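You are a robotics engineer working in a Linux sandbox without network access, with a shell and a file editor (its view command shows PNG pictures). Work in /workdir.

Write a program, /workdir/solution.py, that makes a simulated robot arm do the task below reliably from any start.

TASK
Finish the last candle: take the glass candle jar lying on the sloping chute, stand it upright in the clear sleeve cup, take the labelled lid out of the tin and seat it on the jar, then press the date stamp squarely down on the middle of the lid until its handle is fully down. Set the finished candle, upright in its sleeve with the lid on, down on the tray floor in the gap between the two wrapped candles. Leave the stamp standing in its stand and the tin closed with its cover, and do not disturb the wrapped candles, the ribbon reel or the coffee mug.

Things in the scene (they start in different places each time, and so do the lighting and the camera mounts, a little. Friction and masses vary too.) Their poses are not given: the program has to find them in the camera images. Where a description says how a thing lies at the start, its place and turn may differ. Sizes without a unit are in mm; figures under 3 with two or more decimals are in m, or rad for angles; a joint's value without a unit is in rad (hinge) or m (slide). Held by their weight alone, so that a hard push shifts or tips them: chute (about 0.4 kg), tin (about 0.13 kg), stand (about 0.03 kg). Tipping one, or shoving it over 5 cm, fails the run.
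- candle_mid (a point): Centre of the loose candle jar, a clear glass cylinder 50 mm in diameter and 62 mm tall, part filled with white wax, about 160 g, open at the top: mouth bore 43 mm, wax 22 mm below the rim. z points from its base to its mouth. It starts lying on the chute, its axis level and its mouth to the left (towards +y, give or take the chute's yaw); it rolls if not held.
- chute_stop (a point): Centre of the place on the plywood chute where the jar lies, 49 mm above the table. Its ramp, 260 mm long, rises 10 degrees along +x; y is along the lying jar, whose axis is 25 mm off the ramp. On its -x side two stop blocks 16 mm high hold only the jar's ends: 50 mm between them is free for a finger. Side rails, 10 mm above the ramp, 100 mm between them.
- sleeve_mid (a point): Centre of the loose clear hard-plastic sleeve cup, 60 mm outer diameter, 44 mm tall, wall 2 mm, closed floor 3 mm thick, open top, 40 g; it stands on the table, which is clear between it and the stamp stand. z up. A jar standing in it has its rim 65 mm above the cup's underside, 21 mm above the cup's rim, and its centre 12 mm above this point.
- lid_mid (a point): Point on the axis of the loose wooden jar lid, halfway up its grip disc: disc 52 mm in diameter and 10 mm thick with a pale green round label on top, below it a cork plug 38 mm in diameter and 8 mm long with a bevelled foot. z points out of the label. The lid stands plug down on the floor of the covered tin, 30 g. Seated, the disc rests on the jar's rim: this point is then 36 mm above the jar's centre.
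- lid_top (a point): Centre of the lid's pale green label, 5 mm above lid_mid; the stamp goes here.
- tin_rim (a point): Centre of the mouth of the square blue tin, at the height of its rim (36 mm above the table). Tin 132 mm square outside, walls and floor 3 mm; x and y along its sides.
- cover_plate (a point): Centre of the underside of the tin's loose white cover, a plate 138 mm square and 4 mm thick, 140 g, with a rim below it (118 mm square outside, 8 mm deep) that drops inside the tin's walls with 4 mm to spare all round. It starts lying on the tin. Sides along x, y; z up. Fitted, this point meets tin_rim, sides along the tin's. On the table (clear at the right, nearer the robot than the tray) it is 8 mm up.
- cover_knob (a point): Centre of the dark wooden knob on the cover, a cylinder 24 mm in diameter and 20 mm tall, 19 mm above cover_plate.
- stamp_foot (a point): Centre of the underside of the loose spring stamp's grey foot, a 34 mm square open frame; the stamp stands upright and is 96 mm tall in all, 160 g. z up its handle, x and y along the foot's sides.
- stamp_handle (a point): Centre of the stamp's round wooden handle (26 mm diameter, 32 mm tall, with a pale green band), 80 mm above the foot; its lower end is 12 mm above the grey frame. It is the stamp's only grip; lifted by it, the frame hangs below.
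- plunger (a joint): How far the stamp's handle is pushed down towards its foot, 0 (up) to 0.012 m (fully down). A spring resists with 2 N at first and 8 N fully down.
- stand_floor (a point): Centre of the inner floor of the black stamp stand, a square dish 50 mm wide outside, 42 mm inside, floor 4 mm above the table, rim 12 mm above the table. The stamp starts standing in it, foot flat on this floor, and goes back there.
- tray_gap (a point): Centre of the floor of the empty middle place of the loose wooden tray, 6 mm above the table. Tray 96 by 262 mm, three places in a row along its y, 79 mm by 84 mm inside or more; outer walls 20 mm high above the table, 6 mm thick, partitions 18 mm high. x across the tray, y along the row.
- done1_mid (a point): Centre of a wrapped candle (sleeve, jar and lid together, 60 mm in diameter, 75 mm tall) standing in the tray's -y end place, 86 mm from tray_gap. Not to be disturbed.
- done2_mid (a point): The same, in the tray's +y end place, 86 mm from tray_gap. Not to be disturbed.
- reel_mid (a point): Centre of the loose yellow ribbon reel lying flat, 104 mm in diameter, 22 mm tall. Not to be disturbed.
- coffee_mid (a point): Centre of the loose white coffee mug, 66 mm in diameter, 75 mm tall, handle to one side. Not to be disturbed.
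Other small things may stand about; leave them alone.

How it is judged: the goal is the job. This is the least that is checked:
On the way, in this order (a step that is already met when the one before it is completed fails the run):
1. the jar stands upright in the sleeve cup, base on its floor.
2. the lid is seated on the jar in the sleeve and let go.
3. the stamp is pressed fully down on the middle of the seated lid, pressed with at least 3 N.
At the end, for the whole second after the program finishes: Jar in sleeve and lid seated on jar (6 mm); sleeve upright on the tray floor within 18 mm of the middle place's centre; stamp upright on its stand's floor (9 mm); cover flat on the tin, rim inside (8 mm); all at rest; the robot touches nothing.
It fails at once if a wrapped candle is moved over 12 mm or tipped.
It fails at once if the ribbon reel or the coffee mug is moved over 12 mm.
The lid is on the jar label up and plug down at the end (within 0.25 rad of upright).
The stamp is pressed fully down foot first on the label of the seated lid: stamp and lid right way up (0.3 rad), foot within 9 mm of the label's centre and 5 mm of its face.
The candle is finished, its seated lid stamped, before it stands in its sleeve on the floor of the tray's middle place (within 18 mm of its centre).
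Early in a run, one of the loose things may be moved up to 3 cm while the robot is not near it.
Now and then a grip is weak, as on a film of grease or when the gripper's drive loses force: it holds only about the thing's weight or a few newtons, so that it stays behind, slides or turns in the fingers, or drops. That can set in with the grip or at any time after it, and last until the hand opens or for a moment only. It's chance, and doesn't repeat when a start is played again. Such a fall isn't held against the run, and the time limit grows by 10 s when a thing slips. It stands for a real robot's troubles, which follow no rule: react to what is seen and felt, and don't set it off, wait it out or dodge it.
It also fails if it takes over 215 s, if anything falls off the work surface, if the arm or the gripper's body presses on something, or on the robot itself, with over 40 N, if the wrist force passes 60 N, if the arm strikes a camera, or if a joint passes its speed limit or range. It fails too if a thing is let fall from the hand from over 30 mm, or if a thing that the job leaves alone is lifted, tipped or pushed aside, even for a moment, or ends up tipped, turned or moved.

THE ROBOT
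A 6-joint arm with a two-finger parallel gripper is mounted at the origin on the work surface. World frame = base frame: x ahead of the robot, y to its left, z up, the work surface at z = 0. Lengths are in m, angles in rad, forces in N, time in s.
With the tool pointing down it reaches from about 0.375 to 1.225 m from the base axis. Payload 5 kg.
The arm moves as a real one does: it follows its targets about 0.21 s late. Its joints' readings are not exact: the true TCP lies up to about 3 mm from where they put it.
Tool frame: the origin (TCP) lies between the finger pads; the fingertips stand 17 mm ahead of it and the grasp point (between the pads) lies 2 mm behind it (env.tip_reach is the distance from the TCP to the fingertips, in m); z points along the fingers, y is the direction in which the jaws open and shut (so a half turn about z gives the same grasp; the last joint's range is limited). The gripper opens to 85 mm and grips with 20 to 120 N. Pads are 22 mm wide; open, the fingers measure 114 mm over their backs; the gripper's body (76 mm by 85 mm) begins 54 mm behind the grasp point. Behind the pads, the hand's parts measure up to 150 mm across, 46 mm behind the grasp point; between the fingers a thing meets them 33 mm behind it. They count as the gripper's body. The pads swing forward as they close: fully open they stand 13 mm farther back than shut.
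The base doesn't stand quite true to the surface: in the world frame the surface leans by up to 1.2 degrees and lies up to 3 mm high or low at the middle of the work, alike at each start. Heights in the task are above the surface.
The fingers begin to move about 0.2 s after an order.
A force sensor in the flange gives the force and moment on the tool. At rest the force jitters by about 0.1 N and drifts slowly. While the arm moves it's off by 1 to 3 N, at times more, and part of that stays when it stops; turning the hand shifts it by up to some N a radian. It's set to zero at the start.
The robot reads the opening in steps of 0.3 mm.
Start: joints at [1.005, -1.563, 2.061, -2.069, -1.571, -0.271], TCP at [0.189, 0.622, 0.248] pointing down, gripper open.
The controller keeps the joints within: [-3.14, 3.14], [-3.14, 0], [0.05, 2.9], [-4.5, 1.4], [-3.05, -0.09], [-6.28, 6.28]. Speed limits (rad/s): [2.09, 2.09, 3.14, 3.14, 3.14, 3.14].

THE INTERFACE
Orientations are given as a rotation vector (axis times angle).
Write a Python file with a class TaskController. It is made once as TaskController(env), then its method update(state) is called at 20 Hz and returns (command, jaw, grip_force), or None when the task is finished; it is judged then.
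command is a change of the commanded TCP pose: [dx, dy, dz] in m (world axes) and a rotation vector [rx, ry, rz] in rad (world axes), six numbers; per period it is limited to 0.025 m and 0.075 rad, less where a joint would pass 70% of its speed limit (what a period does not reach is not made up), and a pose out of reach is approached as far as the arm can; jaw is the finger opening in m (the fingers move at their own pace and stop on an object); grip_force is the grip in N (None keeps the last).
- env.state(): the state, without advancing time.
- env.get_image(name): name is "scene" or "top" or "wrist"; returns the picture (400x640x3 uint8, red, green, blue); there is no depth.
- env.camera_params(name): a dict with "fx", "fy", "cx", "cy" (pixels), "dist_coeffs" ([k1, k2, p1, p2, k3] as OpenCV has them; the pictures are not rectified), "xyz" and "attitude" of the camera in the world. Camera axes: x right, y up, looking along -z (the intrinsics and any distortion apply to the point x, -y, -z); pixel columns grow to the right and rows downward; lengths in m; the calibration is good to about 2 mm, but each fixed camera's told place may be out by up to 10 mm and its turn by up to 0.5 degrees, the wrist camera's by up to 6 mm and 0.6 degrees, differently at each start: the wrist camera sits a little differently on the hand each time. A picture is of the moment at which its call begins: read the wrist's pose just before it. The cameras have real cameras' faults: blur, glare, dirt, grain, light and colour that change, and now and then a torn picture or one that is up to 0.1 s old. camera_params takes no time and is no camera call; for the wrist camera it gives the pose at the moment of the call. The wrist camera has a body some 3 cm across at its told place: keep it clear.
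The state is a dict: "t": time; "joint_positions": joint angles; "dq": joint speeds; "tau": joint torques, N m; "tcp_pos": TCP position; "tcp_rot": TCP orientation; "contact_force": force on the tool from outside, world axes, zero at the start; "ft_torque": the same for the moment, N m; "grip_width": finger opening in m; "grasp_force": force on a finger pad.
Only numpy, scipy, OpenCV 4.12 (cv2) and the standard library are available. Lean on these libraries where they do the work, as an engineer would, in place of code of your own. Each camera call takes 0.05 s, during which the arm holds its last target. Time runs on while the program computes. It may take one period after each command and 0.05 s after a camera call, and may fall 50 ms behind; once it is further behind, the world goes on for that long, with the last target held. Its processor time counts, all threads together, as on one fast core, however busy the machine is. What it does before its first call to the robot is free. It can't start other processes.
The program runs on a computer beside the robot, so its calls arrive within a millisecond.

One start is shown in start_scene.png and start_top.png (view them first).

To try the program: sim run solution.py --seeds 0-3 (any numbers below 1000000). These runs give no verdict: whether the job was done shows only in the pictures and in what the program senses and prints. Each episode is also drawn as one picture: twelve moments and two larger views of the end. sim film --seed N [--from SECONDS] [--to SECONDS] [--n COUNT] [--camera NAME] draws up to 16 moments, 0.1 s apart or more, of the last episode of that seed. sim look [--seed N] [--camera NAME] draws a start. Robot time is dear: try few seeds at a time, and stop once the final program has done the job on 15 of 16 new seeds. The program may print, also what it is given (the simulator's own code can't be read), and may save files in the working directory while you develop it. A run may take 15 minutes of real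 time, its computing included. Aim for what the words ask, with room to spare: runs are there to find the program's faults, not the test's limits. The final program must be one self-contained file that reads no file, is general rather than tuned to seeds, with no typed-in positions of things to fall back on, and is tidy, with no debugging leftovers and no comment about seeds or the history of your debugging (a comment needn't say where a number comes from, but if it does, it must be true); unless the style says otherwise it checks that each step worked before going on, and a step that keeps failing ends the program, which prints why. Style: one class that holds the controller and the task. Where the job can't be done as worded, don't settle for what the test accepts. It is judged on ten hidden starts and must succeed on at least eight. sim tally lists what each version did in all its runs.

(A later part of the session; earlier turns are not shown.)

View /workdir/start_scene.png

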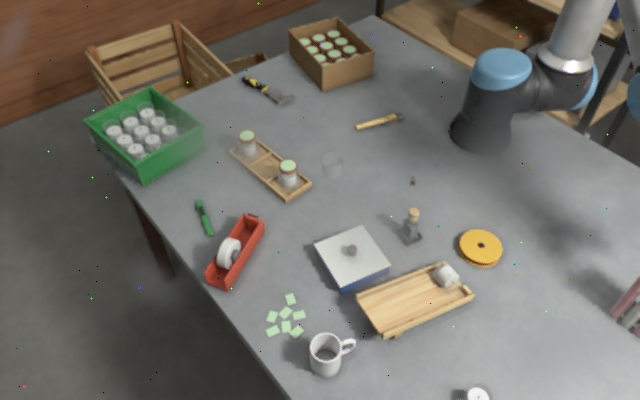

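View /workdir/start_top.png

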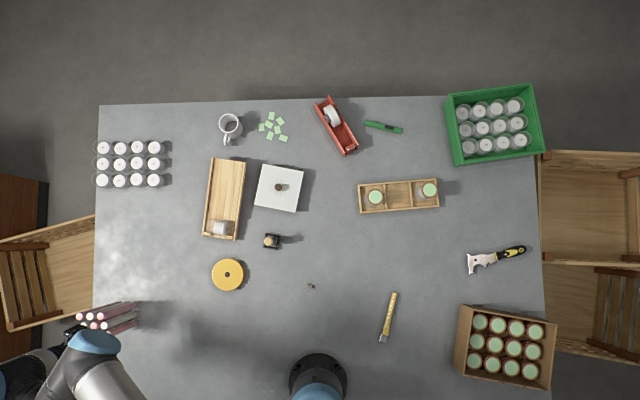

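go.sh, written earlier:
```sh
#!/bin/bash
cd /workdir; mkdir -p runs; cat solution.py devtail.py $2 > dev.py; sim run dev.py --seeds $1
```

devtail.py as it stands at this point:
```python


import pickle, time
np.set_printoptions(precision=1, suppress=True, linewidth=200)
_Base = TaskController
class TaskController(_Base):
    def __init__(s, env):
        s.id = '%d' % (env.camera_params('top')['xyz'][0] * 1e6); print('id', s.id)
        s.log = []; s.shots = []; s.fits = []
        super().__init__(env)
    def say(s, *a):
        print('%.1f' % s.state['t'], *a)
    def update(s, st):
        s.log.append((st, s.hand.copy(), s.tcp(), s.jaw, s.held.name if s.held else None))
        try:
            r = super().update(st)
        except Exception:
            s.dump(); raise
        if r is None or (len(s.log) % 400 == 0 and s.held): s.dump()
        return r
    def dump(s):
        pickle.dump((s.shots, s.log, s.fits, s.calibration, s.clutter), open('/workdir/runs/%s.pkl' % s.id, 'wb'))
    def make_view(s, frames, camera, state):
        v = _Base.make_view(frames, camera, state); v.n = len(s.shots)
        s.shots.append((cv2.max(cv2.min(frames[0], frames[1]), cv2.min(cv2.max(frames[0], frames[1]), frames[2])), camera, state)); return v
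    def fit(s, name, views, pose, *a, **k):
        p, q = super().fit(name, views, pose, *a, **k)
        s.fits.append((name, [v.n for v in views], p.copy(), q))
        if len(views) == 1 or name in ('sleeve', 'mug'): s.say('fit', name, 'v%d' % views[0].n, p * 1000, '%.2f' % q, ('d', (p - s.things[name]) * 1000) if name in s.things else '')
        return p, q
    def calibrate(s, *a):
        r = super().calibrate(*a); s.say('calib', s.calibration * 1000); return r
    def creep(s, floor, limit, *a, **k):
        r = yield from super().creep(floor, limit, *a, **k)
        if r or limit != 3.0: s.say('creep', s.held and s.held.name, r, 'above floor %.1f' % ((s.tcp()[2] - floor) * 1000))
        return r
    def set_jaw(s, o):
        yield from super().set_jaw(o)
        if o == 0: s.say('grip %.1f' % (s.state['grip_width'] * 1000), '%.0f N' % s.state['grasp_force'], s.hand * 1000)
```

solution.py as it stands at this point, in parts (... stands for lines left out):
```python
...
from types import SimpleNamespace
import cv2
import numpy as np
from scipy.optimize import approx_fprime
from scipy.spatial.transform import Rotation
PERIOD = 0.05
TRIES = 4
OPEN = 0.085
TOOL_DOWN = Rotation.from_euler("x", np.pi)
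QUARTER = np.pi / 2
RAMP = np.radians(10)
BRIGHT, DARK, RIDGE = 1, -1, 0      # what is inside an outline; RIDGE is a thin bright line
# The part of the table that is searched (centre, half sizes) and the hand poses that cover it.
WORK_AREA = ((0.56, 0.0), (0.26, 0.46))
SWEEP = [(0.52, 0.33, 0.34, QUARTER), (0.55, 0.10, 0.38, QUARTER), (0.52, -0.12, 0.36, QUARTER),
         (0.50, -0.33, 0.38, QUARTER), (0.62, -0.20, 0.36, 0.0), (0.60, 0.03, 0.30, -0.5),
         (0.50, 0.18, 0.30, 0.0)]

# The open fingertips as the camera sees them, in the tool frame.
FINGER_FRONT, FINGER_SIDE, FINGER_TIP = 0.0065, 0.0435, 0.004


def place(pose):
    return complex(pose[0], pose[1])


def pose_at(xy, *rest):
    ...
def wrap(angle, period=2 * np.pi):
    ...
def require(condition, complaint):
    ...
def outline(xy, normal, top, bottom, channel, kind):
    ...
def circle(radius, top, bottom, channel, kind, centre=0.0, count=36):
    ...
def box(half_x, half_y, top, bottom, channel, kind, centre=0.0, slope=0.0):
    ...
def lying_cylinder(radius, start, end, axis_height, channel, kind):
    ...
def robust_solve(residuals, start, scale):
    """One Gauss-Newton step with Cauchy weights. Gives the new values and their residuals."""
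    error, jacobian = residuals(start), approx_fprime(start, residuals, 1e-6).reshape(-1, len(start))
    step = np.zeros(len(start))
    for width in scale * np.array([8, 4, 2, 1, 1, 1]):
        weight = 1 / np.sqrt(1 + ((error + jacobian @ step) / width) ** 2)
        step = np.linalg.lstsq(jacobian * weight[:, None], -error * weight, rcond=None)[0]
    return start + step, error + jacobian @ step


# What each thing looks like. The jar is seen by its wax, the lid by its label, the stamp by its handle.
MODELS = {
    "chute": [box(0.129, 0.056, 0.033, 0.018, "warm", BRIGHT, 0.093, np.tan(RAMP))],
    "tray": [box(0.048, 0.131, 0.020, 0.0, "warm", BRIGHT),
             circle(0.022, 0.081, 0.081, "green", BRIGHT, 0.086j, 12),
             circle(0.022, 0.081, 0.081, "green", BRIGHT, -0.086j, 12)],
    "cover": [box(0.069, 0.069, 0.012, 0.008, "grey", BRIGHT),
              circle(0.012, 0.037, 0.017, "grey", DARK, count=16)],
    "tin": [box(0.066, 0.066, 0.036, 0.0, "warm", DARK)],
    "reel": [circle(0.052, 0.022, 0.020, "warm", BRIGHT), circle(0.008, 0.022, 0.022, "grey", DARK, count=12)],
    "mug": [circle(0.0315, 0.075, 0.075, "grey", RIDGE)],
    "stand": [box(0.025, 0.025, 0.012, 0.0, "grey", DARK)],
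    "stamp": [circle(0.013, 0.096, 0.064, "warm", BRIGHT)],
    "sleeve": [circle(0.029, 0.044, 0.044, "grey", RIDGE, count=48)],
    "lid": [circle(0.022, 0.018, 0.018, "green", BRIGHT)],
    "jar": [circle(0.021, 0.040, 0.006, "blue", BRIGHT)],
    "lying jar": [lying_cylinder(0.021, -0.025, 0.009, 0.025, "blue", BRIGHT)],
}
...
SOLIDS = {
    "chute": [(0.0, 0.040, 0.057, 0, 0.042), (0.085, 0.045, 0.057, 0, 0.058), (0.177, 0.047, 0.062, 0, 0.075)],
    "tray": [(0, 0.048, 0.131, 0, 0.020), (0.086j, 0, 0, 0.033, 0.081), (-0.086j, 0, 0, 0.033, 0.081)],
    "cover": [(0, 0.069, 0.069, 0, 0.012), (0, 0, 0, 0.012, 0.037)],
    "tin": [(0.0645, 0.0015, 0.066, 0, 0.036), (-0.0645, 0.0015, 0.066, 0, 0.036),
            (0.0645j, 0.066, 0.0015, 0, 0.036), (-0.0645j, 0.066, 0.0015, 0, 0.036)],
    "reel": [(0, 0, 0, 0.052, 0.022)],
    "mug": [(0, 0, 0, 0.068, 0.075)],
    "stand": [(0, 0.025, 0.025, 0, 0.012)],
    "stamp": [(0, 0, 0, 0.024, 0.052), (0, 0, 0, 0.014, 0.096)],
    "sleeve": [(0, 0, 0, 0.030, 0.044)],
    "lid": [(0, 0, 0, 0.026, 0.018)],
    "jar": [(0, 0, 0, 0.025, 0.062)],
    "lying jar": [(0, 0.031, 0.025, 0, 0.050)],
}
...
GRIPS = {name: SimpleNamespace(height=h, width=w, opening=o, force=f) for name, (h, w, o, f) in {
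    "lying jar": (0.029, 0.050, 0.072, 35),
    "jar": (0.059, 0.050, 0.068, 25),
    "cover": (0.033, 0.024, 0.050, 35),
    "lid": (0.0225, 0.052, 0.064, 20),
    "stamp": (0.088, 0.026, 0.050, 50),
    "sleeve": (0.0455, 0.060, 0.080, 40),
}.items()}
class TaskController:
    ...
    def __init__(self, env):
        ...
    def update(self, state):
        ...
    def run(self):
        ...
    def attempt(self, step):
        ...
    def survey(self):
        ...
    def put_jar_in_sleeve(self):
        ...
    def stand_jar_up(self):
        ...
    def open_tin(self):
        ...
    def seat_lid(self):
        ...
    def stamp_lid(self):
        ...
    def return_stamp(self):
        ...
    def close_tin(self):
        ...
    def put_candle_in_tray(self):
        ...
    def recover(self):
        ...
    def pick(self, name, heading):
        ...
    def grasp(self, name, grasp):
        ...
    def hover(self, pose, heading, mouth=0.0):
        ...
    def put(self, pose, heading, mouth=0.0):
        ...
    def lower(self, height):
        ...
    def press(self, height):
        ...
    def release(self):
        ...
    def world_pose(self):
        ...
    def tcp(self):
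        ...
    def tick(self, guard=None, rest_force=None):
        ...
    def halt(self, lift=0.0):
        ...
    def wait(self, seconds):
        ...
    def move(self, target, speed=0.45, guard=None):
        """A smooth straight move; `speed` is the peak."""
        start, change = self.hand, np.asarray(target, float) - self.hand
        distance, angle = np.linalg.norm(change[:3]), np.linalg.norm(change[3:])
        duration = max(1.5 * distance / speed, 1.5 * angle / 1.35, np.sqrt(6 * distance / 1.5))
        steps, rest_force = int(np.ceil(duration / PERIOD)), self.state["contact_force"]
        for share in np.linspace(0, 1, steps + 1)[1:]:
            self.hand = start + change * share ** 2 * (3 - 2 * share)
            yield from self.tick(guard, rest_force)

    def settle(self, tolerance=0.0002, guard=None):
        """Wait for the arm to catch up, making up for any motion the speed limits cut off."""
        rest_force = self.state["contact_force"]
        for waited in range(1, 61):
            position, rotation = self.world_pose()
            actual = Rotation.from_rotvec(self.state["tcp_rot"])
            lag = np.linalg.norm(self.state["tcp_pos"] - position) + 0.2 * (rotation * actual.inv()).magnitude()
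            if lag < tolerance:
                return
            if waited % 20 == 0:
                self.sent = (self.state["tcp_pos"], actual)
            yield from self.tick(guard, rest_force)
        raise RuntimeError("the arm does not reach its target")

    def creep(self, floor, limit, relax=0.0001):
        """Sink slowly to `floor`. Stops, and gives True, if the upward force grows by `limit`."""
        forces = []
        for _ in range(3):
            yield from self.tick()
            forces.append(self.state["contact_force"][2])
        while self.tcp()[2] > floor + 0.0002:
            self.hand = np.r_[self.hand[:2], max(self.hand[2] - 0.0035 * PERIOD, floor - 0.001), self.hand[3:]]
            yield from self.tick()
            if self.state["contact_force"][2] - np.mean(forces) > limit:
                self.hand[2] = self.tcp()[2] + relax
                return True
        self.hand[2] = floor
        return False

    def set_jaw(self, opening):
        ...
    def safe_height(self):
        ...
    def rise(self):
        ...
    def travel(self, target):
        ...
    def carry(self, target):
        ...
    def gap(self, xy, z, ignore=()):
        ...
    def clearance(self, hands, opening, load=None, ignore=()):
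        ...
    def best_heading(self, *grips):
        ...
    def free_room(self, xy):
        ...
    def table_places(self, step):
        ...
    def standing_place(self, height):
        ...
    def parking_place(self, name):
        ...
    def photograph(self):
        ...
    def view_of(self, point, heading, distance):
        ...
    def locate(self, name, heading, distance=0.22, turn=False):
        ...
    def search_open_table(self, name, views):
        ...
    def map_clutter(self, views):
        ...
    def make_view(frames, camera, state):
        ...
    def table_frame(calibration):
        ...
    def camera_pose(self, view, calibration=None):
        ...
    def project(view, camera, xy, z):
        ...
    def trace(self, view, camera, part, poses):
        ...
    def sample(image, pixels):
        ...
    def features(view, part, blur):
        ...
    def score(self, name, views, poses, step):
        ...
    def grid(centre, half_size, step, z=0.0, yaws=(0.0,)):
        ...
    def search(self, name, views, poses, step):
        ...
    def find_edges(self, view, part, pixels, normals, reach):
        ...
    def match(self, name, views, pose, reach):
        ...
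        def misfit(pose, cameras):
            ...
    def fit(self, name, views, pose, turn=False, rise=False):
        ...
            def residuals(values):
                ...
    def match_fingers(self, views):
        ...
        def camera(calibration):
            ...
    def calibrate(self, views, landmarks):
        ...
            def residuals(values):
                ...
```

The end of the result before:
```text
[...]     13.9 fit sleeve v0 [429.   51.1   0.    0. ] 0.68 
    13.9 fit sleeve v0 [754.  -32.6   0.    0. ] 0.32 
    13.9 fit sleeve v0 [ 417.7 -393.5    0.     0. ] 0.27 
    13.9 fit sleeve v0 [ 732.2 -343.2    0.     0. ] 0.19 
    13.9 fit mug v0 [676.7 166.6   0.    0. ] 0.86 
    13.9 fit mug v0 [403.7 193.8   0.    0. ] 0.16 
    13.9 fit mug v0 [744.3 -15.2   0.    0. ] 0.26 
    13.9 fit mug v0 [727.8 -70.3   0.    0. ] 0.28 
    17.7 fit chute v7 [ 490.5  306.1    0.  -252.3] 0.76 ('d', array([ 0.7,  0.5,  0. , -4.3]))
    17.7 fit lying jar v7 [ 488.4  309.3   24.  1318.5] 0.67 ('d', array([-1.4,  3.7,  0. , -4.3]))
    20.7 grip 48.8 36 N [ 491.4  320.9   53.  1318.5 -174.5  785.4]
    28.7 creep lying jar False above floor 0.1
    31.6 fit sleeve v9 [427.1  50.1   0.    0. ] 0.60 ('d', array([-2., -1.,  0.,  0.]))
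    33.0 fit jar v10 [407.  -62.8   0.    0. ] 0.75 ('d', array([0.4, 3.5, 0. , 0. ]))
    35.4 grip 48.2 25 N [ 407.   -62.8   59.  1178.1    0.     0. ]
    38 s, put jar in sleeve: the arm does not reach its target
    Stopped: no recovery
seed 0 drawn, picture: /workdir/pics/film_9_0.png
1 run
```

```bash
cd /workdir; cat > rv.py <<'E'
import pickle,sys,numpy as np,cv2
np.set_printoptions(precision=1,suppress=True,linewidth=200)
from solution import *
T=TaskController
def load(i):
    shots,log,fits,cal,cl=pickle.load(open('runs/%s.pkl'%i,'rb'))
    t=T.__new__(T);t.calibration=cal;t.clutter=cl
    return t,shots,log,fits
def view(s): return T.make_view([s[0]],s[1],s[2])
if __name__=='__main__':
    t,shots,log,fits=load(sys.argv[1])
    if sys.argv[2]=='log':
        a,b=float(sys.argv[3]),float(sys.argv[4]);k=int(sys.argv[5]) if len(sys.argv)>5 else 1
        for st,h,p,j,held in log[::k]:
            if a<=st['t']<=b: print('%.2f'%st['t'],h*1000,(p-h[:3])*1000,st['contact_force'],(st['ft_torque']*100),'w %.1f f %.1f'%(st['grip_width']*1000,st['grasp_force']),held)
    else:
        idx=eval(sys.argv[2]);ims=[]
        for i in idx:
            if i>=len(shots): break
            im=shots[i][0][...,::-1].copy();v=view(shots[i])
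            for n,vs,p,q in fits:
                if i in vs and (len(vs)==1 or q>.45):
                    for part in MODELS[n]:
                        for u in t.trace(v,t.camera_pose(v),part,p)[0][0]:
                            if abs(u)<2000: cv2.circle(im,(int(round(u.real)),int(round(u.imag))),1,(0,0,255),-1)
            cv2.putText(im,'%d t=%.1f'%(i,shots[i][2]['t']),(5,20),0,.6,(255,0,0),2);ims.append(im)
        while len(ims)%3: ims.append(0*ims[0])
        cv2.imwrite('m.png',np.vstack([np.hstack(ims[i:i+3]) for i in range(0,len(ims),3)]))
E
python3 rv.py 440752 'range(12)'; python3 rv.py 440752 log 19.5 40 5
```

View /workdir/m.png

View /workdir/pics/film_9_0.png

```text
19.68 [ 491.4  320.9   56.1 1318.5 -174.5  785.4] [ 0.2  0.1 27.3] [-0.4 -3.1 -6.3] [154.5 -15.4   4.6] w 72.0 f 0.0 None
19.93 [ 491.4  320.9   53.  1318.5 -174.5  785.4] [-0.1 -0.   5.8] [-0.3 -3.1 -6.4] [158.1 -15.9   4.7] w 72.0 f 0.0 None
20.18 [ 491.4  320.9   53.  1318.5 -174.5  785.4] [-0.  -0.   0.5] [-0.1 -2.8 -5.8] [155.1 -15.2   5.2] w 72.0 f 0.0 None
20.43 [ 491.4  320.9   53.  1318.5 -174.5  785.4] [-0.  0.  0.] [ 0.1 -3.3 -6. ] [154.3 -16.5   4.9] w 66.2 f 0.0 None
20.68 [ 491.4  320.9   53.  1318.5 -174.5  785.4] [0.  0.  0.1] [-1.3 -3.2 -1.9] [ 78.3  18.5 -21.7] w 48.8 f 35.9 None
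21.08 [ 491.4  320.9   66.1 1318.5 -174.5  785.4] [  0.    0.  -12.9] [ 0.1 -3.5 -8.1] [190.4 -19.6   4.7] w 48.8 f 36.2 lying jar
21.33 [ 491.4  320.9  111.9 1318.5 -174.5  785.4] [ -0.2  -0.1 -41.6] [ 0.4 -3.3 -8.2] [187.7 -19.2   5.6] w 48.8 f 36.2 lying jar
21.58 [ 491.4  320.9  125.  1318.5 -174.5  785.4] [  0.3   0.2 -15.7] [-0.3 -3.  -7.1] [170.1 -18.8   5.6] w 48.8 f 36.2 lying jar
21.83 [ 487.9  304.9  125.  1311.1 -167.4  721. ] [ 3.4 14.9 -1.6] [ 0.4 -1.8 -7.5] [188.9 -19.2   4.3] w 48.8 f 36.2 lying jar
22.08 [ 478.5  262.5  125.  1291.5 -148.4  550.6] [ 8.8 39.4 -0.3] [ 0.6 -1.7 -6.9] [175.4 -18.2   5.3] w 48.8 f 36.2 lying jar
22.33 [ 465.2  202.2  125.  1263.6 -121.5  308.5] [13.1 57.2 -0.3] [ 1.2  0.2 -5.3] [133.6 -13.1   4.5] w 48.8 f 36.2 lying jar
22.58 [ 449.8  132.6  125.  1231.5  -90.5   28.7] [15.3 66.3 -0.6] [-0.6  0.3 -3.4] [73.3  2.3  1.2] w 48.8 f 36.3 lying jar
22.83 [ 434.2   62.1  125.  1198.9  -59.  -254.5] [14.9 67.6 -1. ] [ 1.   0.8 -1.6] [ 0.3 16.7 -0.5] w 48.8 f 36.3 lying jar
23.08 [ 420.3   -0.7  125.  1169.9  -30.9 -506.9] [13.2 64.9 -1.8] [-0.2  0.3  1.7] [-55.6  32.   -3.1] w 48.8 f 36.3 lying jar
23.33 [ 410.   -47.3  125.  1148.3  -10.1 -694.3] [10.5 52.2 -2.3] [ 0.4 -0.7  3.3] [-106.7   50.6   -3.9] w 48.8 f 36.3 lying jar
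23.58 [ 405.2  -69.3  125.  1138.2   -0.3 -782.6] [ 6.2 28.9 -1.3] [ 1.  -2.   4.2] [-137.8   65.    -6. ] w 48.8 f 36.3 lying jar
23.83 [ 405.   -70.   125.  1137.8    0.  -785.4] [ 1.8  8.1 -0.4] [ 0.7 -1.7  4.5] [-141.3   70.7   -5.3] w 48.8 f 36.3 lying jar
24.08 [ 405.   -70.   125.  1137.8    0.  -785.4] [ 1.   4.8 -0.2] [ 0.5 -1.5  4.3] [-138.6   70.    -3.6] w 48.8 f 36.3 lying jar
24.33 [ 405.   -70.   125.  1137.8    0.  -785.4] [ 0.9  4.6 -0.2] [ 0.7 -1.6  4.4] [-139.4   69.8   -4.3] w 48.8 f 36.3 lying jar
24.58 [ 405.   -70.   125.  1137.8    0.  -785.4] [ 0.9  4.6 -0.2] [ 0.8 -1.5  4.4] [-138.2   69.5   -4.2] w 48.8 f 36.3 lying jar
24.83 [ 405.   -70.   125.  1137.8    0.  -785.4] [ 0.4  2.3 -0.1] [ 0.1 -1.4  4.7] [-140.4   71.4   -3.6] w 48.8 f 36.3 lying jar
25.08 [ 405.   -70.    96.1 1137.8    0.  -785.4] [ 0.1  0.1 26.5] [ 0.2 -1.2  5.6] [-130.    65.9   -3.3] w 48.8 f 36.3 lying jar
25.33 [ 405.   -70.    59.6 1137.8    0.  -785.4] [ 0.3 -0.5 34.3] [-0.3 -2.1  4.9] [-143.4   71.1   -3. ] w 48.8 f 36.3 lying jar
25.58 [ 405.   -70.    58.  1137.8    0.  -785.4] [ 0.  -0.1  6.1] [ 0.9 -2.1  4.6] [-145.3   75.2   -4.9] w 48.8 f 36.3 lying jar
25.83 [ 405.   -70.    58.  1137.8    0.  -785.4] [-0.   0.   0.6] [ 0.3 -2.   6. ] [-138.4   73.    -2.9] w 48.8 f 36.3 lying jar
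26.08 [ 405.   -70.    51.5 1137.8    0.  -785.4] [ 0. -0.  6.] [ 0.  -1.8  6.4] [-135.4   69.1   -3.6] w 48.8 f 36.3 lying jar
26.33 [ 405.   -70.    45.  1137.8    0.  -785.4] [ 0.  -0.   6.2] [ 0.1 -2.2  5.2] [-139.4   71.4   -3.2] w 48.8 f 36.3 lying jar
26.58 [ 405.   -70.    45.  1137.8    0.  -785.4] [-0.   0.   0.9] [-0.3 -2.2  5.4] [-140.9   73.    -3.2] w 48.8 f 36.3 lying jar
26.83 [ 405.   -70.    44.8 1137.8    0.  -785.4] [ 0.  -0.   0.3] [-0.1 -2.3  5.5] [-140.3   72.9   -4.6] w 48.8 f 36.3 lying jar
27.08 [ 405.   -70.    43.9 1137.8    0.  -785.4] [ 0.  -0.   0.8] [-0.  -2.4  5.2] [-139.2   72.2   -3.4] w 48.8 f 36.3 lying jar
27.33 [ 405.   -70.    43.1 1137.8    0.  -785.4] [ 0.  -0.   0.9] [ 0.3 -1.9  4.9] [-141.2   71.6   -4. ] w 48.8 f 36.3 lying jar
27.58 [ 405.   -70.    42.2 1137.8    0.  -785.4] [ 0.  -0.   0.9] [ 0.3 -1.9  5.5] [-139.2   71.    -4. ] w 48.8 f 36.3 lying jar
27.83 [ 405.   -70.    41.3 1137.8    0.  -785.4] [ 0.  -0.   0.9] [-0.3 -1.7  5.2] [-140.6   71.3   -2.4] w 48.8 f 36.3 lying jar
28.08 [ 405.   -70.    40.4 1137.8    0.  -785.4] [ 0.  -0.   0.9] [ 0.2 -1.9  5.4] [-140.5   72.3   -2.6] w 48.8 f 36.3 lying jar
28.33 [ 405.   -70.    39.6 1137.8    0.  -785.4] [ 0.  -0.   0.9] [ 0.1 -1.8  5.5] [-138.7   72.4   -2.7] w 48.8 f 36.3 lying jar
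28.58 [ 405.   -70.    38.7 1137.8    0.  -785.4] [ 0.  -0.   0.9] [ 0.5 -1.9  5.2] [-141.    70.3   -3.8] w 48.8 f 36.3 lying jar
28.83 [ 405.   -70.    39.  1137.8    0.  -785.4] [ 0.  -0.  -0.2] [ 0.5 -1.5  5.3] [-139.2   71.4   -4.1] w 48.8 f 36.3 None
29.08 [ 405.   -70.    39.  1137.8    0.  -785.4] [ 0. -0.  0.] [ 0.3 -1.7  6.9] [-114.9   59.3   -2.9] w 72.0 f 0.0 None
29.33 [ 405.   -70.    45.1 1137.8    0.  -785.4] [ 0.  -0.  -6.1] [ 0.3 -1.8  6.7] [-117.2   60.3   -3.3] w 72.0 f 0.0 None
29.58 [ 405.   -70.    92.5 1137.8    0.  -785.4] [ -0.    0.  -42.5] [-0.6 -1.4  4.7] [-125.4   65.5   -2.4] w 72.0 f 0.0 None
29.83 [ 405.   -70.   133.4 1137.8    0.  -785.4] [  0.4  -0.8 -40.4] [ 0.6 -1.5  6.2] [-112.5   58.4   -3.4] w 72.0 f 0.0 None
30.08 [ 406.4  -58.6  135.3 1142.9    0.  -686.3] [ -1.  -11.6  -7.1] [ 0.3 -3.   6.2] [-122.3   61.1   -5.5] w 72.0 f 0.0 None
30.33 [ 410.6  -25.   136.  1158.     0.  -392.7] [ -4.  -31.   -2.1] [ 0.3 -2.6  4.9] [-108.3   47.4   -5.7] w 85.0 f 0.0 None
30.58 [ 414.8    8.7  136.7 1173.     0.   -99.1] [ -5.6 -32.4  -3.3] [ 1.2 -1.1  2.9] [-53.3  19.9  -1.7] w 85.0 f 0.0 None
30.83 [ 416.2   20.   137.  1178.1    0.     0. ] [ -3.  -13.2  -2. ] [1.7 1.1 0.9] [ 2.1 -1.7  0.5] w 85.0 f 0.0 None
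31.08 [ 416.2   20.   137.  1178.1    0.     0. ] [-0.4 -1.4 -0.3] [ 0.6 -0.3 -0.2] [ 4.  -1.7  1.5] w 85.0 f 0.0 None
31.33 [ 416.2   20.   137.  1178.1    0.     0. ] [ 0.  -0.1  0. ] [ 1.  -0.4 -0.2] [ 0.9 -2.5 -1.1] w 85.0 f 0.0 None
31.73 [ 413.6    6.2  136.8 1178.1    0.     0. ] [ 2.6 13.6  0.3] [1.2 0.6 0.1] [10.1 -3.8 -1.3] w 85.0 f 0.0 None
31.98 [ 402.7  -51.   135.8 1178.1    0.     0. ] [10.1 51.8  0.9] [ 0.9  1.4 -0.3] [11.9 -3.8 -1.1] w 85.0 f 0.0 None
32.23 [ 394.3  -95.4  135.  1178.1    0.     0. ] [ 9.2 44.   0.8] [ 0.5 -0.1 -0.8] [-3.5 -1.9 -0.6] w 85.0 f 0.0 None
32.48 [ 394.   -97.1  135.  1178.1    0.     0. ] [1.8 7.3 0.2] [ 0.3 -0.1  0. ] [-5.7  0.6 -1.4] w 85.0 f 0.0 None
32.73 [ 394.   -97.1  135.  1178.1    0.     0. ] [0.2 0.6 0.1] [ 0.7 -0.   0.2] [ 2.6 -0.2 -1.2] w 85.0 f 0.0 None
33.13 [ 396.   -91.7  135.  1178.1    0.     0. ] [-2.  -5.4  0. ] [ 0.5 -0.   0.1] [ 0.1  0.6 -0.3] w 85.0 f 0.0 None
33.38 [ 406.5  -64.3  135.  1178.1    0.     0. ] [ -9.  -24.    0.1] [ 0.  -0.4 -0. ] [-1.3  2.  -0.5] w 68.2 f 0.0 None
33.63 [ 407.   -62.8  135.  1178.1    0.     0. ] [-1.8 -5.   0. ] [ 0.9  0.2 -0.5] [ 5.9 -2.3  0.4] w 67.9 f 0.0 None
33.88 [ 407.   -62.8  128.  1178.1    0.     0. ] [-0.1 -0.5  7. ] [ 0.5 -0.6  0.5] [ 1.5 -0.7 -1.3] w 67.9 f 0.0 None
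34.13 [ 407.   -62.8   97.  1178.1    0.     0. ] [ 0.3 -0.2 28.3] [ 0.4 -0.4  0.7] [ 3.1 -0.1  2. ] w 67.9 f 0.0 None
34.38 [ 407.   -62.8   66.  1178.1    0.     0. ] [ 0.4 -0.3 30.3] [ 0.1 -0.4  0.4] [ 1.8  0.6 -0.2] w 67.9 f 0.0 None
34.63 [ 407.   -62.8   59.  1178.1    0.     0. ] [ 0.2 -0.2  9.2] [ 0.5  0.3 -0.3] [ 3.3 -0.4  0.1] w 67.9 f 0.0 None
34.88 [ 407.   -62.8   59.  1178.1    0.     0. ] [ 0. -0.  1.] [0.7 0.1 0.2] [ 2.9 -2.  -0.2] w 67.9 f 0.0 None
35.13 [ 407.   -62.8   59.  1178.1    0.     0. ] [ 0.  -0.   0.1] [ 1.1  0.1 -0.1] [ 2.9 -2.5 -0.5] w 67.9 f 0.0 None
35.38 [ 407.   -62.8   59.  1178.1    0.     0. ] [ 0.4 -0.2  0.3] [-0.6  0.9  7.9] [28.7 41.1 -0.7] w 48.2 f 24.5 None
35.63 [ 407.   -62.8   59.  1178.1    0.     0. ] [ 0.3 -0.2  0.3] [-0.7  0.7  7.8] [27.3 42.8  0. ] w 48.2 f 24.5 jar
35.88 [ 407.   -62.8   59.  1178.1    0.     0. ] [ 0.3 -0.2  0.3] [-0.8  0.8  7.8] [29.4 44.2 -0.6] w 48.2 f 24.5 jar
36.13 [ 407.   -62.8   59.  1178.1    0.     0. ] [ 0.4 -0.2  0.3] [-0.7  0.8  7.8] [27.9 43.  -1.6] w 48.2 f 24.5 jar
36.38 [ 407.   -62.8   59.  1178.1    0.     0. ] [ 0.3 -0.2  0.3] [-0.7  0.9  7.7] [28.1 43.1 -1. ] w 48.2 f 24.5 jar
36.63 [ 407.   -62.8   59.  1178.1    0.     0. ] [ 0.3 -0.2  0.3] [-0.7  0.9 11.9] [26.4 41.4 -1.5] w 48.2 f 24.8 jar
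36.88 [ 407.   -62.8   59.  1178.1    0.     0. ] [ 0.3 -0.2  0.3] [-0.6  1.1 12.6] [27.4 41.  -1.2] w 48.2 f 24.9 jar
37.13 [ 407.   -62.8   59.  1178.1    0.     0. ] [ 0.3 -0.2  0.3] [-0.6  0.9 12.5] [26.  39.5 -0.4] w 48.2 f 24.9 jar
37.38 [ 407.   -62.8   59.  1178.1    0.     0. ] [ 0.3 -0.2  0.3] [-0.6  0.8 12.7] [25.7 40.3  0.5] w 48.2 f 24.9 jar
37.63 [ 407.   -62.8   59.  1178.1    0.     0. ] [ 0.3 -0.2  0.2] [ 0.2  0.3 14.9] [14.7 20.6 -0.4] w 48.2 f 25.0 jar
37.88 [ 407.   -62.8   59.  1178.1    0.     0. ] [ 0.3 -0.2  0.2] [-0.1  0.4 15.2] [12.6 17.8  0.4] w 48.2 f 25.1 jar
38.13 [ 407.   -62.8   59.  1178.1    0.     0. ] [ 0.3 -0.2  0.2] [ 0.   0.3 15.3] [11.5 14.8 -0.4] w 48.2 f 25.1 jar
38.38 [ 407.   -62.8   59.  1178.1    0.     0. ] [ 0.3 -0.2  0.2] [ 0.3  0.2 15.3] [10.7 15.4 -1.8] w 48.2 f 25.1 jar
```

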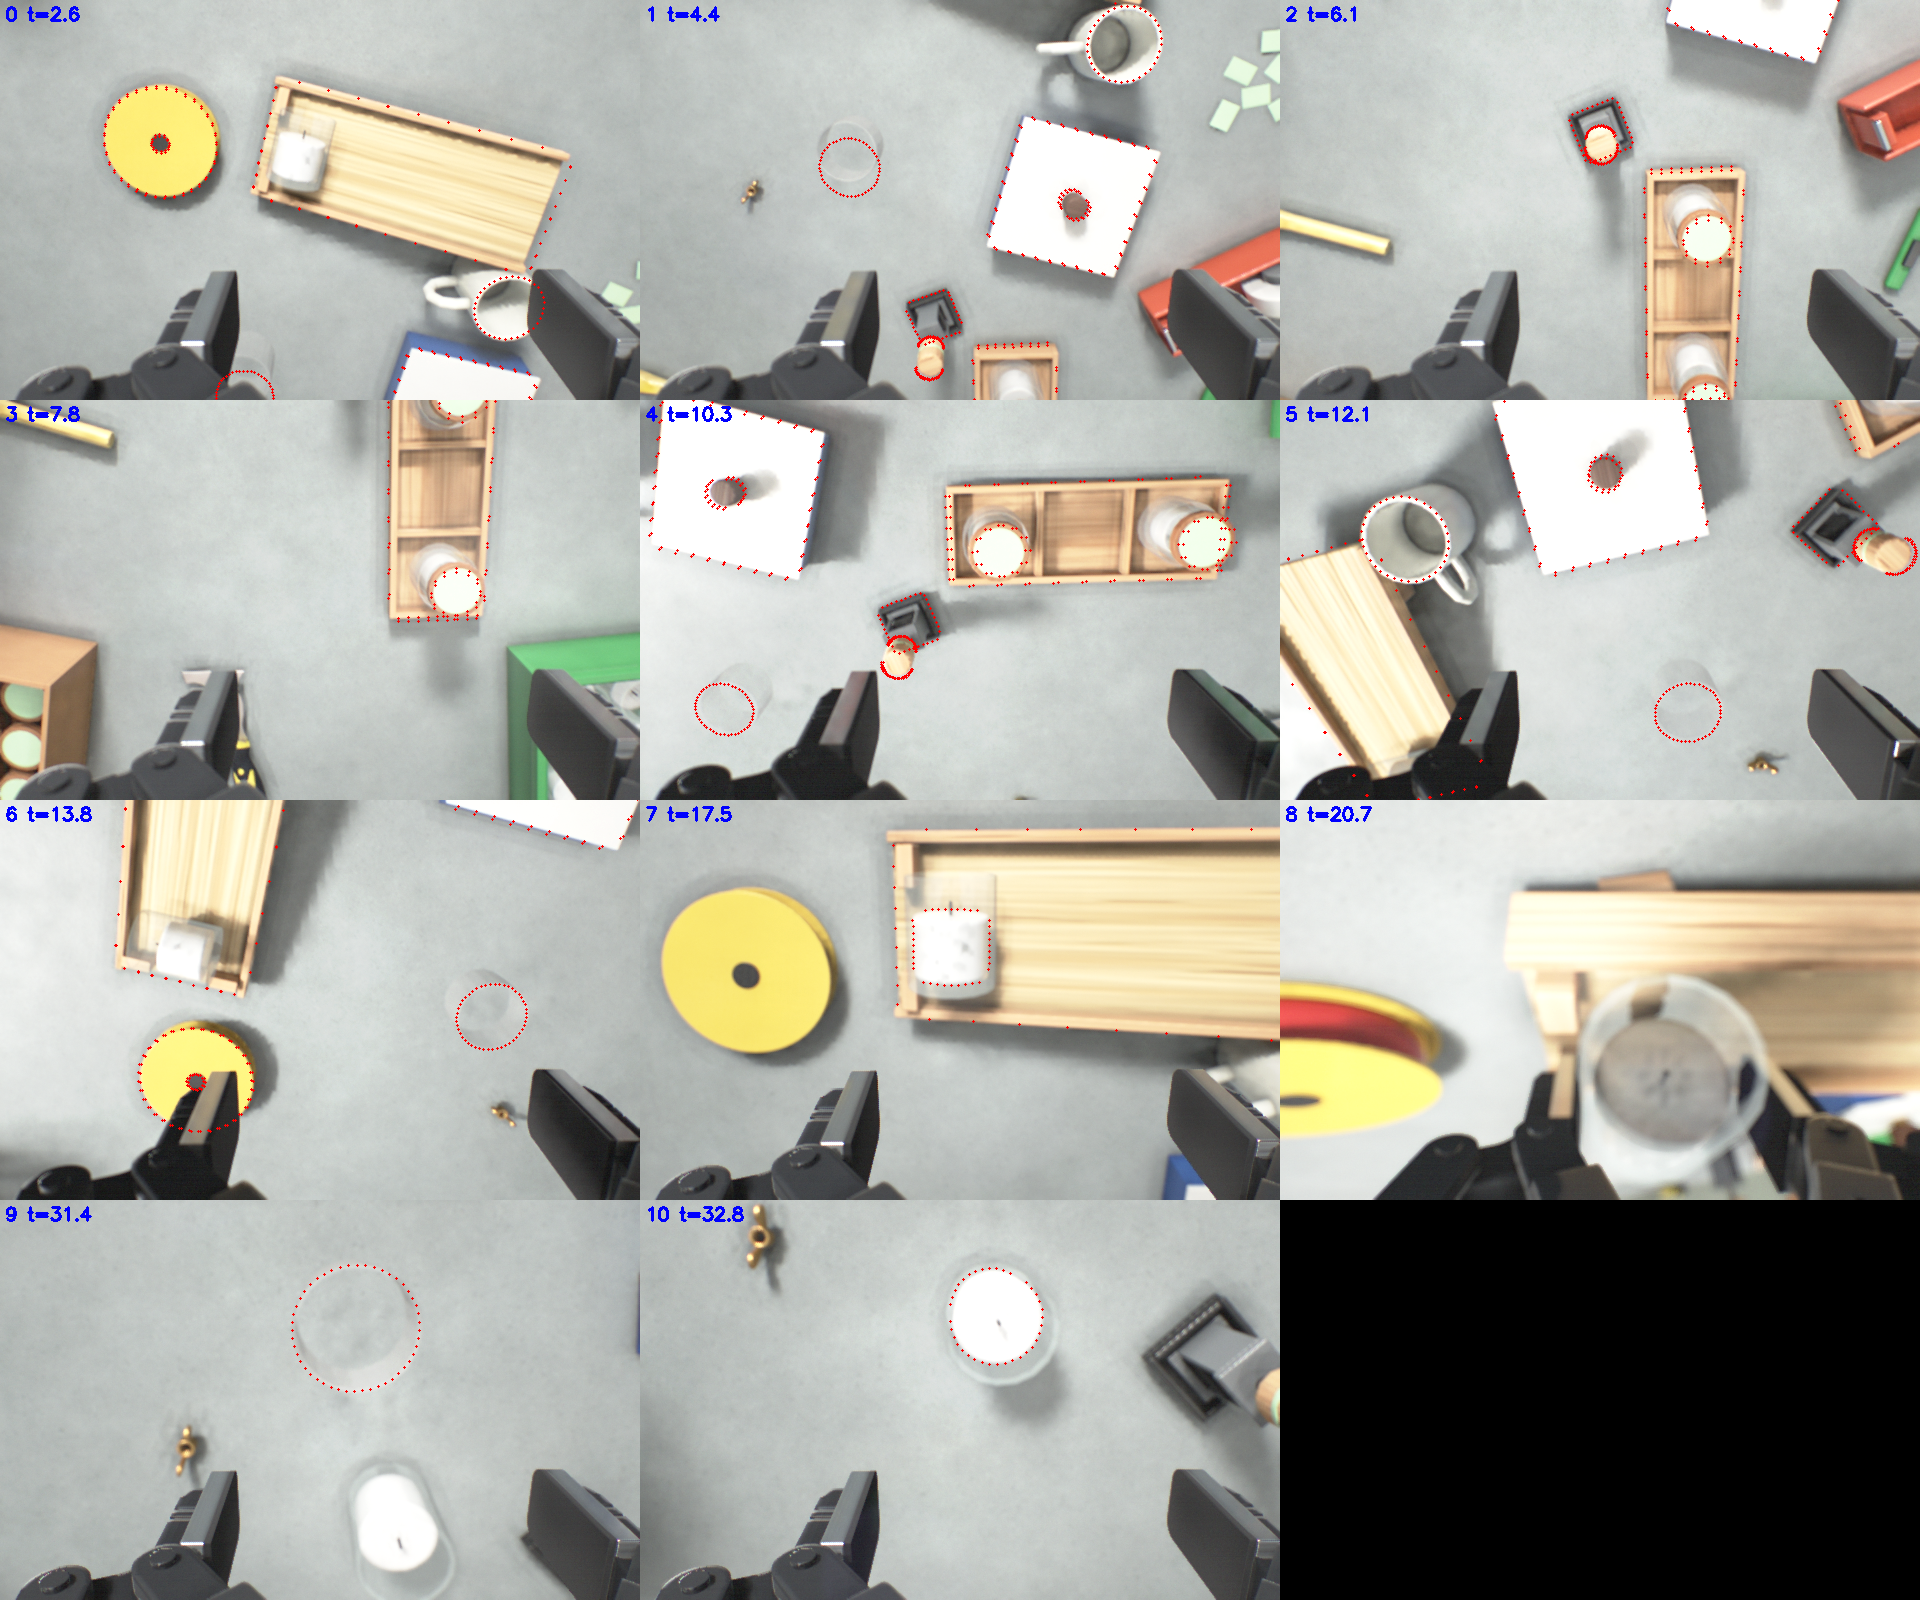

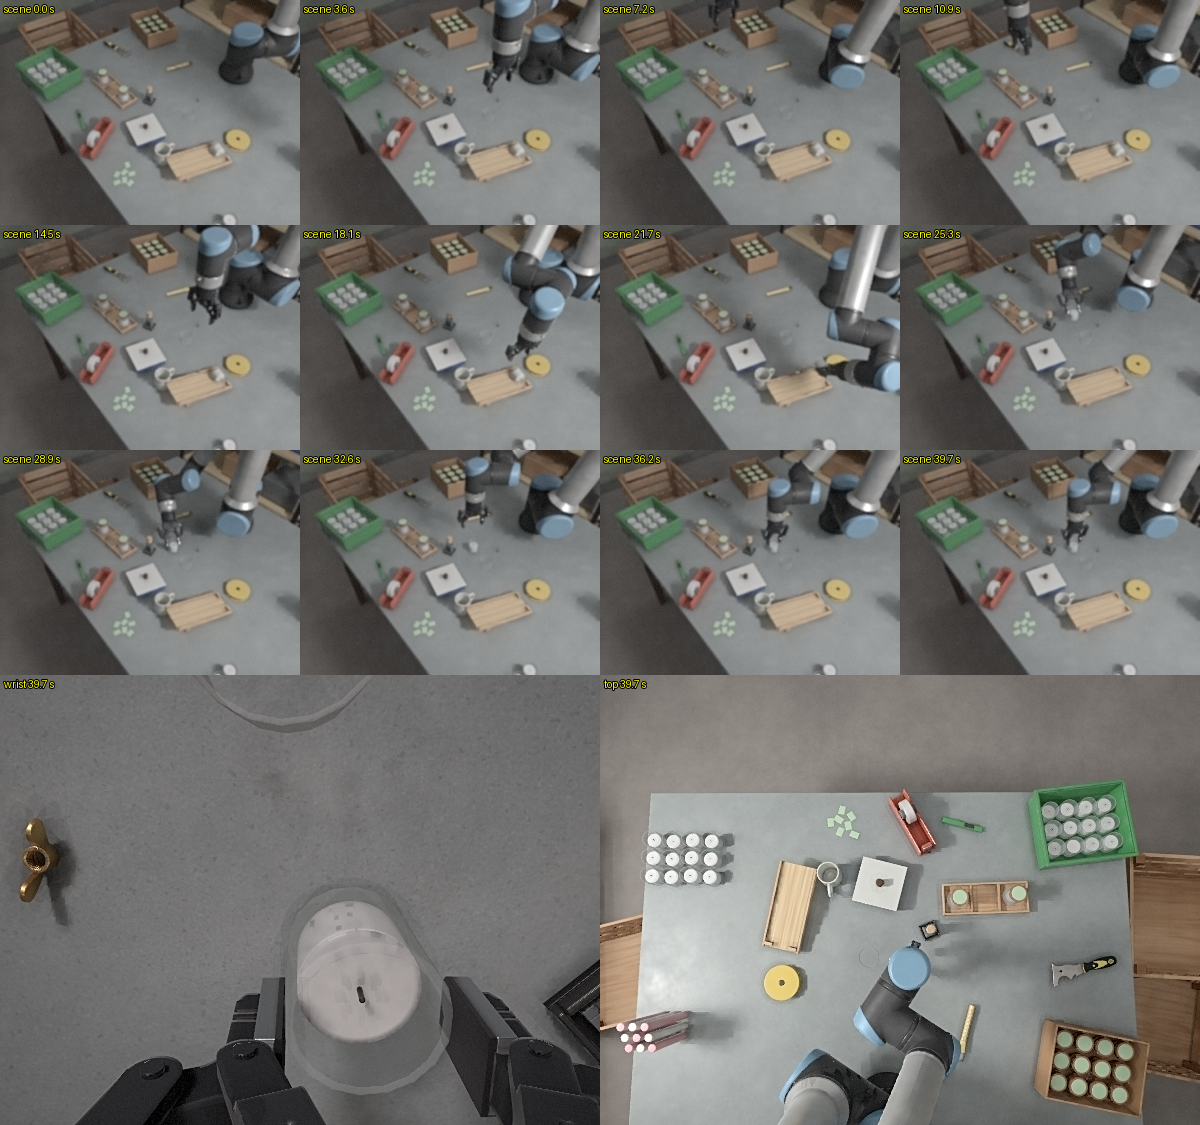

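```bash
cd /workdir; python3 - <<'E'
s=open('solution.py').read()
old=s[s.index("    def settle(self"):s.index("    def creep(self")]
new='''    def settle(self, tolerance=0.0002, guard=None):
        """Wait for the arm to catch up, making up for any motion the speed limits cut off."""
        rest_force, lags = self.state["contact_force"], []
        while len(lags) < 80:
            position, rotation = self.world_pose()
            actual = Rotation.from_rotvec(self.state["tcp_rot"])
            lags.append(np.linalg.norm(self.state["tcp_pos"] - position) + 0.2 * (rotation * actual.inv()).magnitude())
            still = len(lags) > 4 and np.ptp(lags[-4:]) < 0.00015
            if lags[-1] < tolerance or (still and lags[-1] < 0.001):
                return
            if still and np.linalg.norm(self.state["contact_force"] - rest_force) < 5 and len(lags) % 6 == 0:
                self.sent = (self.state["tcp_pos"], actual)
            yield from self.tick(guard, rest_force)
        raise RuntimeError("the arm does not reach its target")

'''
s=s.replace(old,new).replace("box(0.129, 0.056, 0.033, 0.018, \"warm\", BRIGHT, 0.093","box(0.127, 0.056, 0.033, 0.018, \"warm\", BRIGHT, 0.091").replace("angle / 1.35","angle / 1.25")
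s=s.replace("0.0065, 0.0435, 0.004","0.0062, 0.0425, 0.004")
open('solution.py','w').write(s)
E
cat > t_touch.py <<'E'

def _run(s):
    yield from s.move(s.hand + [0, 0, 0.08, 0, 0, 0])
    yield from s.survey()
    s.jaw = 0
    xy = s.table_places(0.01); room = np.minimum(s.gap(xy, 0.0), s.free_room(xy[None])[0] + 0.03)
    pts = [(xy[np.argmin(abs(xy - w) - 20 * room.clip(None, 0.05))], 0.0) for w in (0.5 + 0.45j, 0.45 + 0j, 0.45 - 0.3j)]
    pts.insert(1, (place(s.things['cover']), 0.065))
    for p, z in pts:
        yield from s.travel(pose_at(p, .14, 0.3, 0, 0)); yield from s.settle(.002)
        yield from s.move(pose_at(p, z + .017 + .005, 0.3, 0, 0), .15, 10); yield from s.settle(.0005)
        r = yield from s.creep(z + .017 - .009, 3.0)
        s.say('TOUCH', np.round(p, 3), r, 'err %.1f' % ((s.tcp()[2] - z - .017) * 1000), 'world z %.1f' % ((s.state['tcp_pos'][2] - z - .017) * 1000))
    yield from s.rise()
TaskController.run = _run
E
./go.sh 0-3 t_touch.py | grep -E 'seed|calib|TOUCH|peaks|Stop|Err|id|fit sleeve'
```

```text
seed 0: ran (39.59 s, 1.74 s of it while the program computed)
  peaks (forces smoothed over 0.04 s; joint_speed as a share of its limit): {'wrist_N': 19.26, 'joint_speed': 0.46}
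    id 440752
    14.1 calib [ 10.1   7.5   2.6  -2.8   1.4   3.3 -14.3   0.5  -1.8]
    14.1 fit sleeve v0 [429.   51.2   0.    0. ] 0.63 
    14.1 fit sleeve v0 [753.8 -32.8   0.    0. ] 0.32 
    14.1 fit sleeve v0 [681.3 167.7   0.    0. ] 0.35 
    14.1 fit sleeve v0 [ 417.3 -393.3    0.     0. ] 0.25 
    20.8 TOUCH (0.5+0.45j) True err -0.6 world z -9.1
    25.9 TOUCH (0.648+0.016j) True err 0.7 world z -1.7
    31.4 TOUCH (0.47-0.02j) True err -1.8 world z -3.6
    37.6 TOUCH (0.45-0.3j) True err -2.3 world z -0.1
seed 1: ran (36.66 s, 1.46 s of it while the program computed)
  peaks (forces smoothed over 0.04 s; joint_speed as a share of its limit): {'wrist_N': 32.23, 'joint_speed': 0.46}
    id 418095
    14.1 calib [ 11.4   1.4  -0.3   3.9   2.6   2.6 -13.2 -15.5 -12.4]
    14.1 fit sleeve v0 [453.3 132.1   0.    0. ] 0.82 
    14.1 fit sleeve v0 [300.1 180.3   0.    0. ] 0.39 
    14.1 fit sleeve v0 [460.3 424.3   0.    0. ] 0.38 
    14.1 fit sleeve v0 [ 711.7 -297.     0.     0. ] 0.36 
    20.0 TOUCH (0.5+0.45j) True err 1.4 world z -9.2
    25.0 TOUCH (0.594+0.016j) True err 0.9 world z -2.5
    29.6 TOUCH (0.45+0j) True err 1.2 world z -4.2
    34.7 TOUCH (0.45-0.3j) True err 1.4 world z -0.1
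seed 2: ran (39.68 s, 2.93 s of it while the program computed)
  peaks (forces smoothed over 0.04 s; joint_speed as a share of its limit): {'wrist_N': 26.36, 'joint_speed': 0.46}
    id 432918
    14.1 calib [  7.8  -3.9  -8.3  -0.5   0.6   0.4 -13.7  -8.4  -7.6]
    14.1 fit sleeve v0 [428.3 138.7   0.    0. ] 0.85 
    14.1 fit sleeve v0 [ 728.3 -311.7    0.     0. ] 0.24 
    14.1 fit sleeve v0 [344.   20.1   0.    0. ] 0.23 
    14.1 fit sleeve v0 [523.6 376.2   0.    0. ] 0.24 
    21.7 TOUCH (0.5+0.45j) True err 0.3 world z -9.2
    27.0 TOUCH (0.567-0.02j) True err 0.2 world z -2.4
    32.0 TOUCH (0.45+0.03j) True err -0.4 world z -4.6
    37.7 TOUCH (0.45-0.3j) True err -0.4 world z -0.1
seed 3: ran (37.8 s, 2.0 s of it while the program computed)
  peaks (forces smoothed over 0.04 s; joint_speed as a share of its limit): {'wrist_N': 27.46, 'joint_speed': 0.46}
    id 445479
    14.1 calib [ 11.5   4.4  -1.2  -0.8   4.9   5.1 -14.9 -11.7  -9.8]
    14.1 fit sleeve v0 [ 468.6 -154.8    0.     0. ] 0.81 
    14.1 fit sleeve v0 [346.1  18.8   0.    0. ] 0.32 
    14.1 fit sleeve v0 [ 739.7 -144.7    0.     0. ] 0.27 
    14.1 fit sleeve v0 [794.5  98.    0.    0. ] 0.46 
    20.5 TOUCH (0.5+0.45j) True err 1.4 world z -9.2
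    25.4 TOUCH (0.602+0.046j) True err 0.6 world z -2.8
    30.3 TOUCH (0.45+0j) True err 0.3 world z -4.2
    35.8 TOUCH (0.45-0.3j) True err -0.0 world z -0.1
seed 0 drawn, picture: /workdir/pics/film_13_0.png
seed 1 drawn, picture: /workdir/pics/film_13_1.png
seed 2 drawn, picture: /workdir/pics/film_13_2.png
seed 3 drawn, picture: /workdir/pics/film_13_3.png
```

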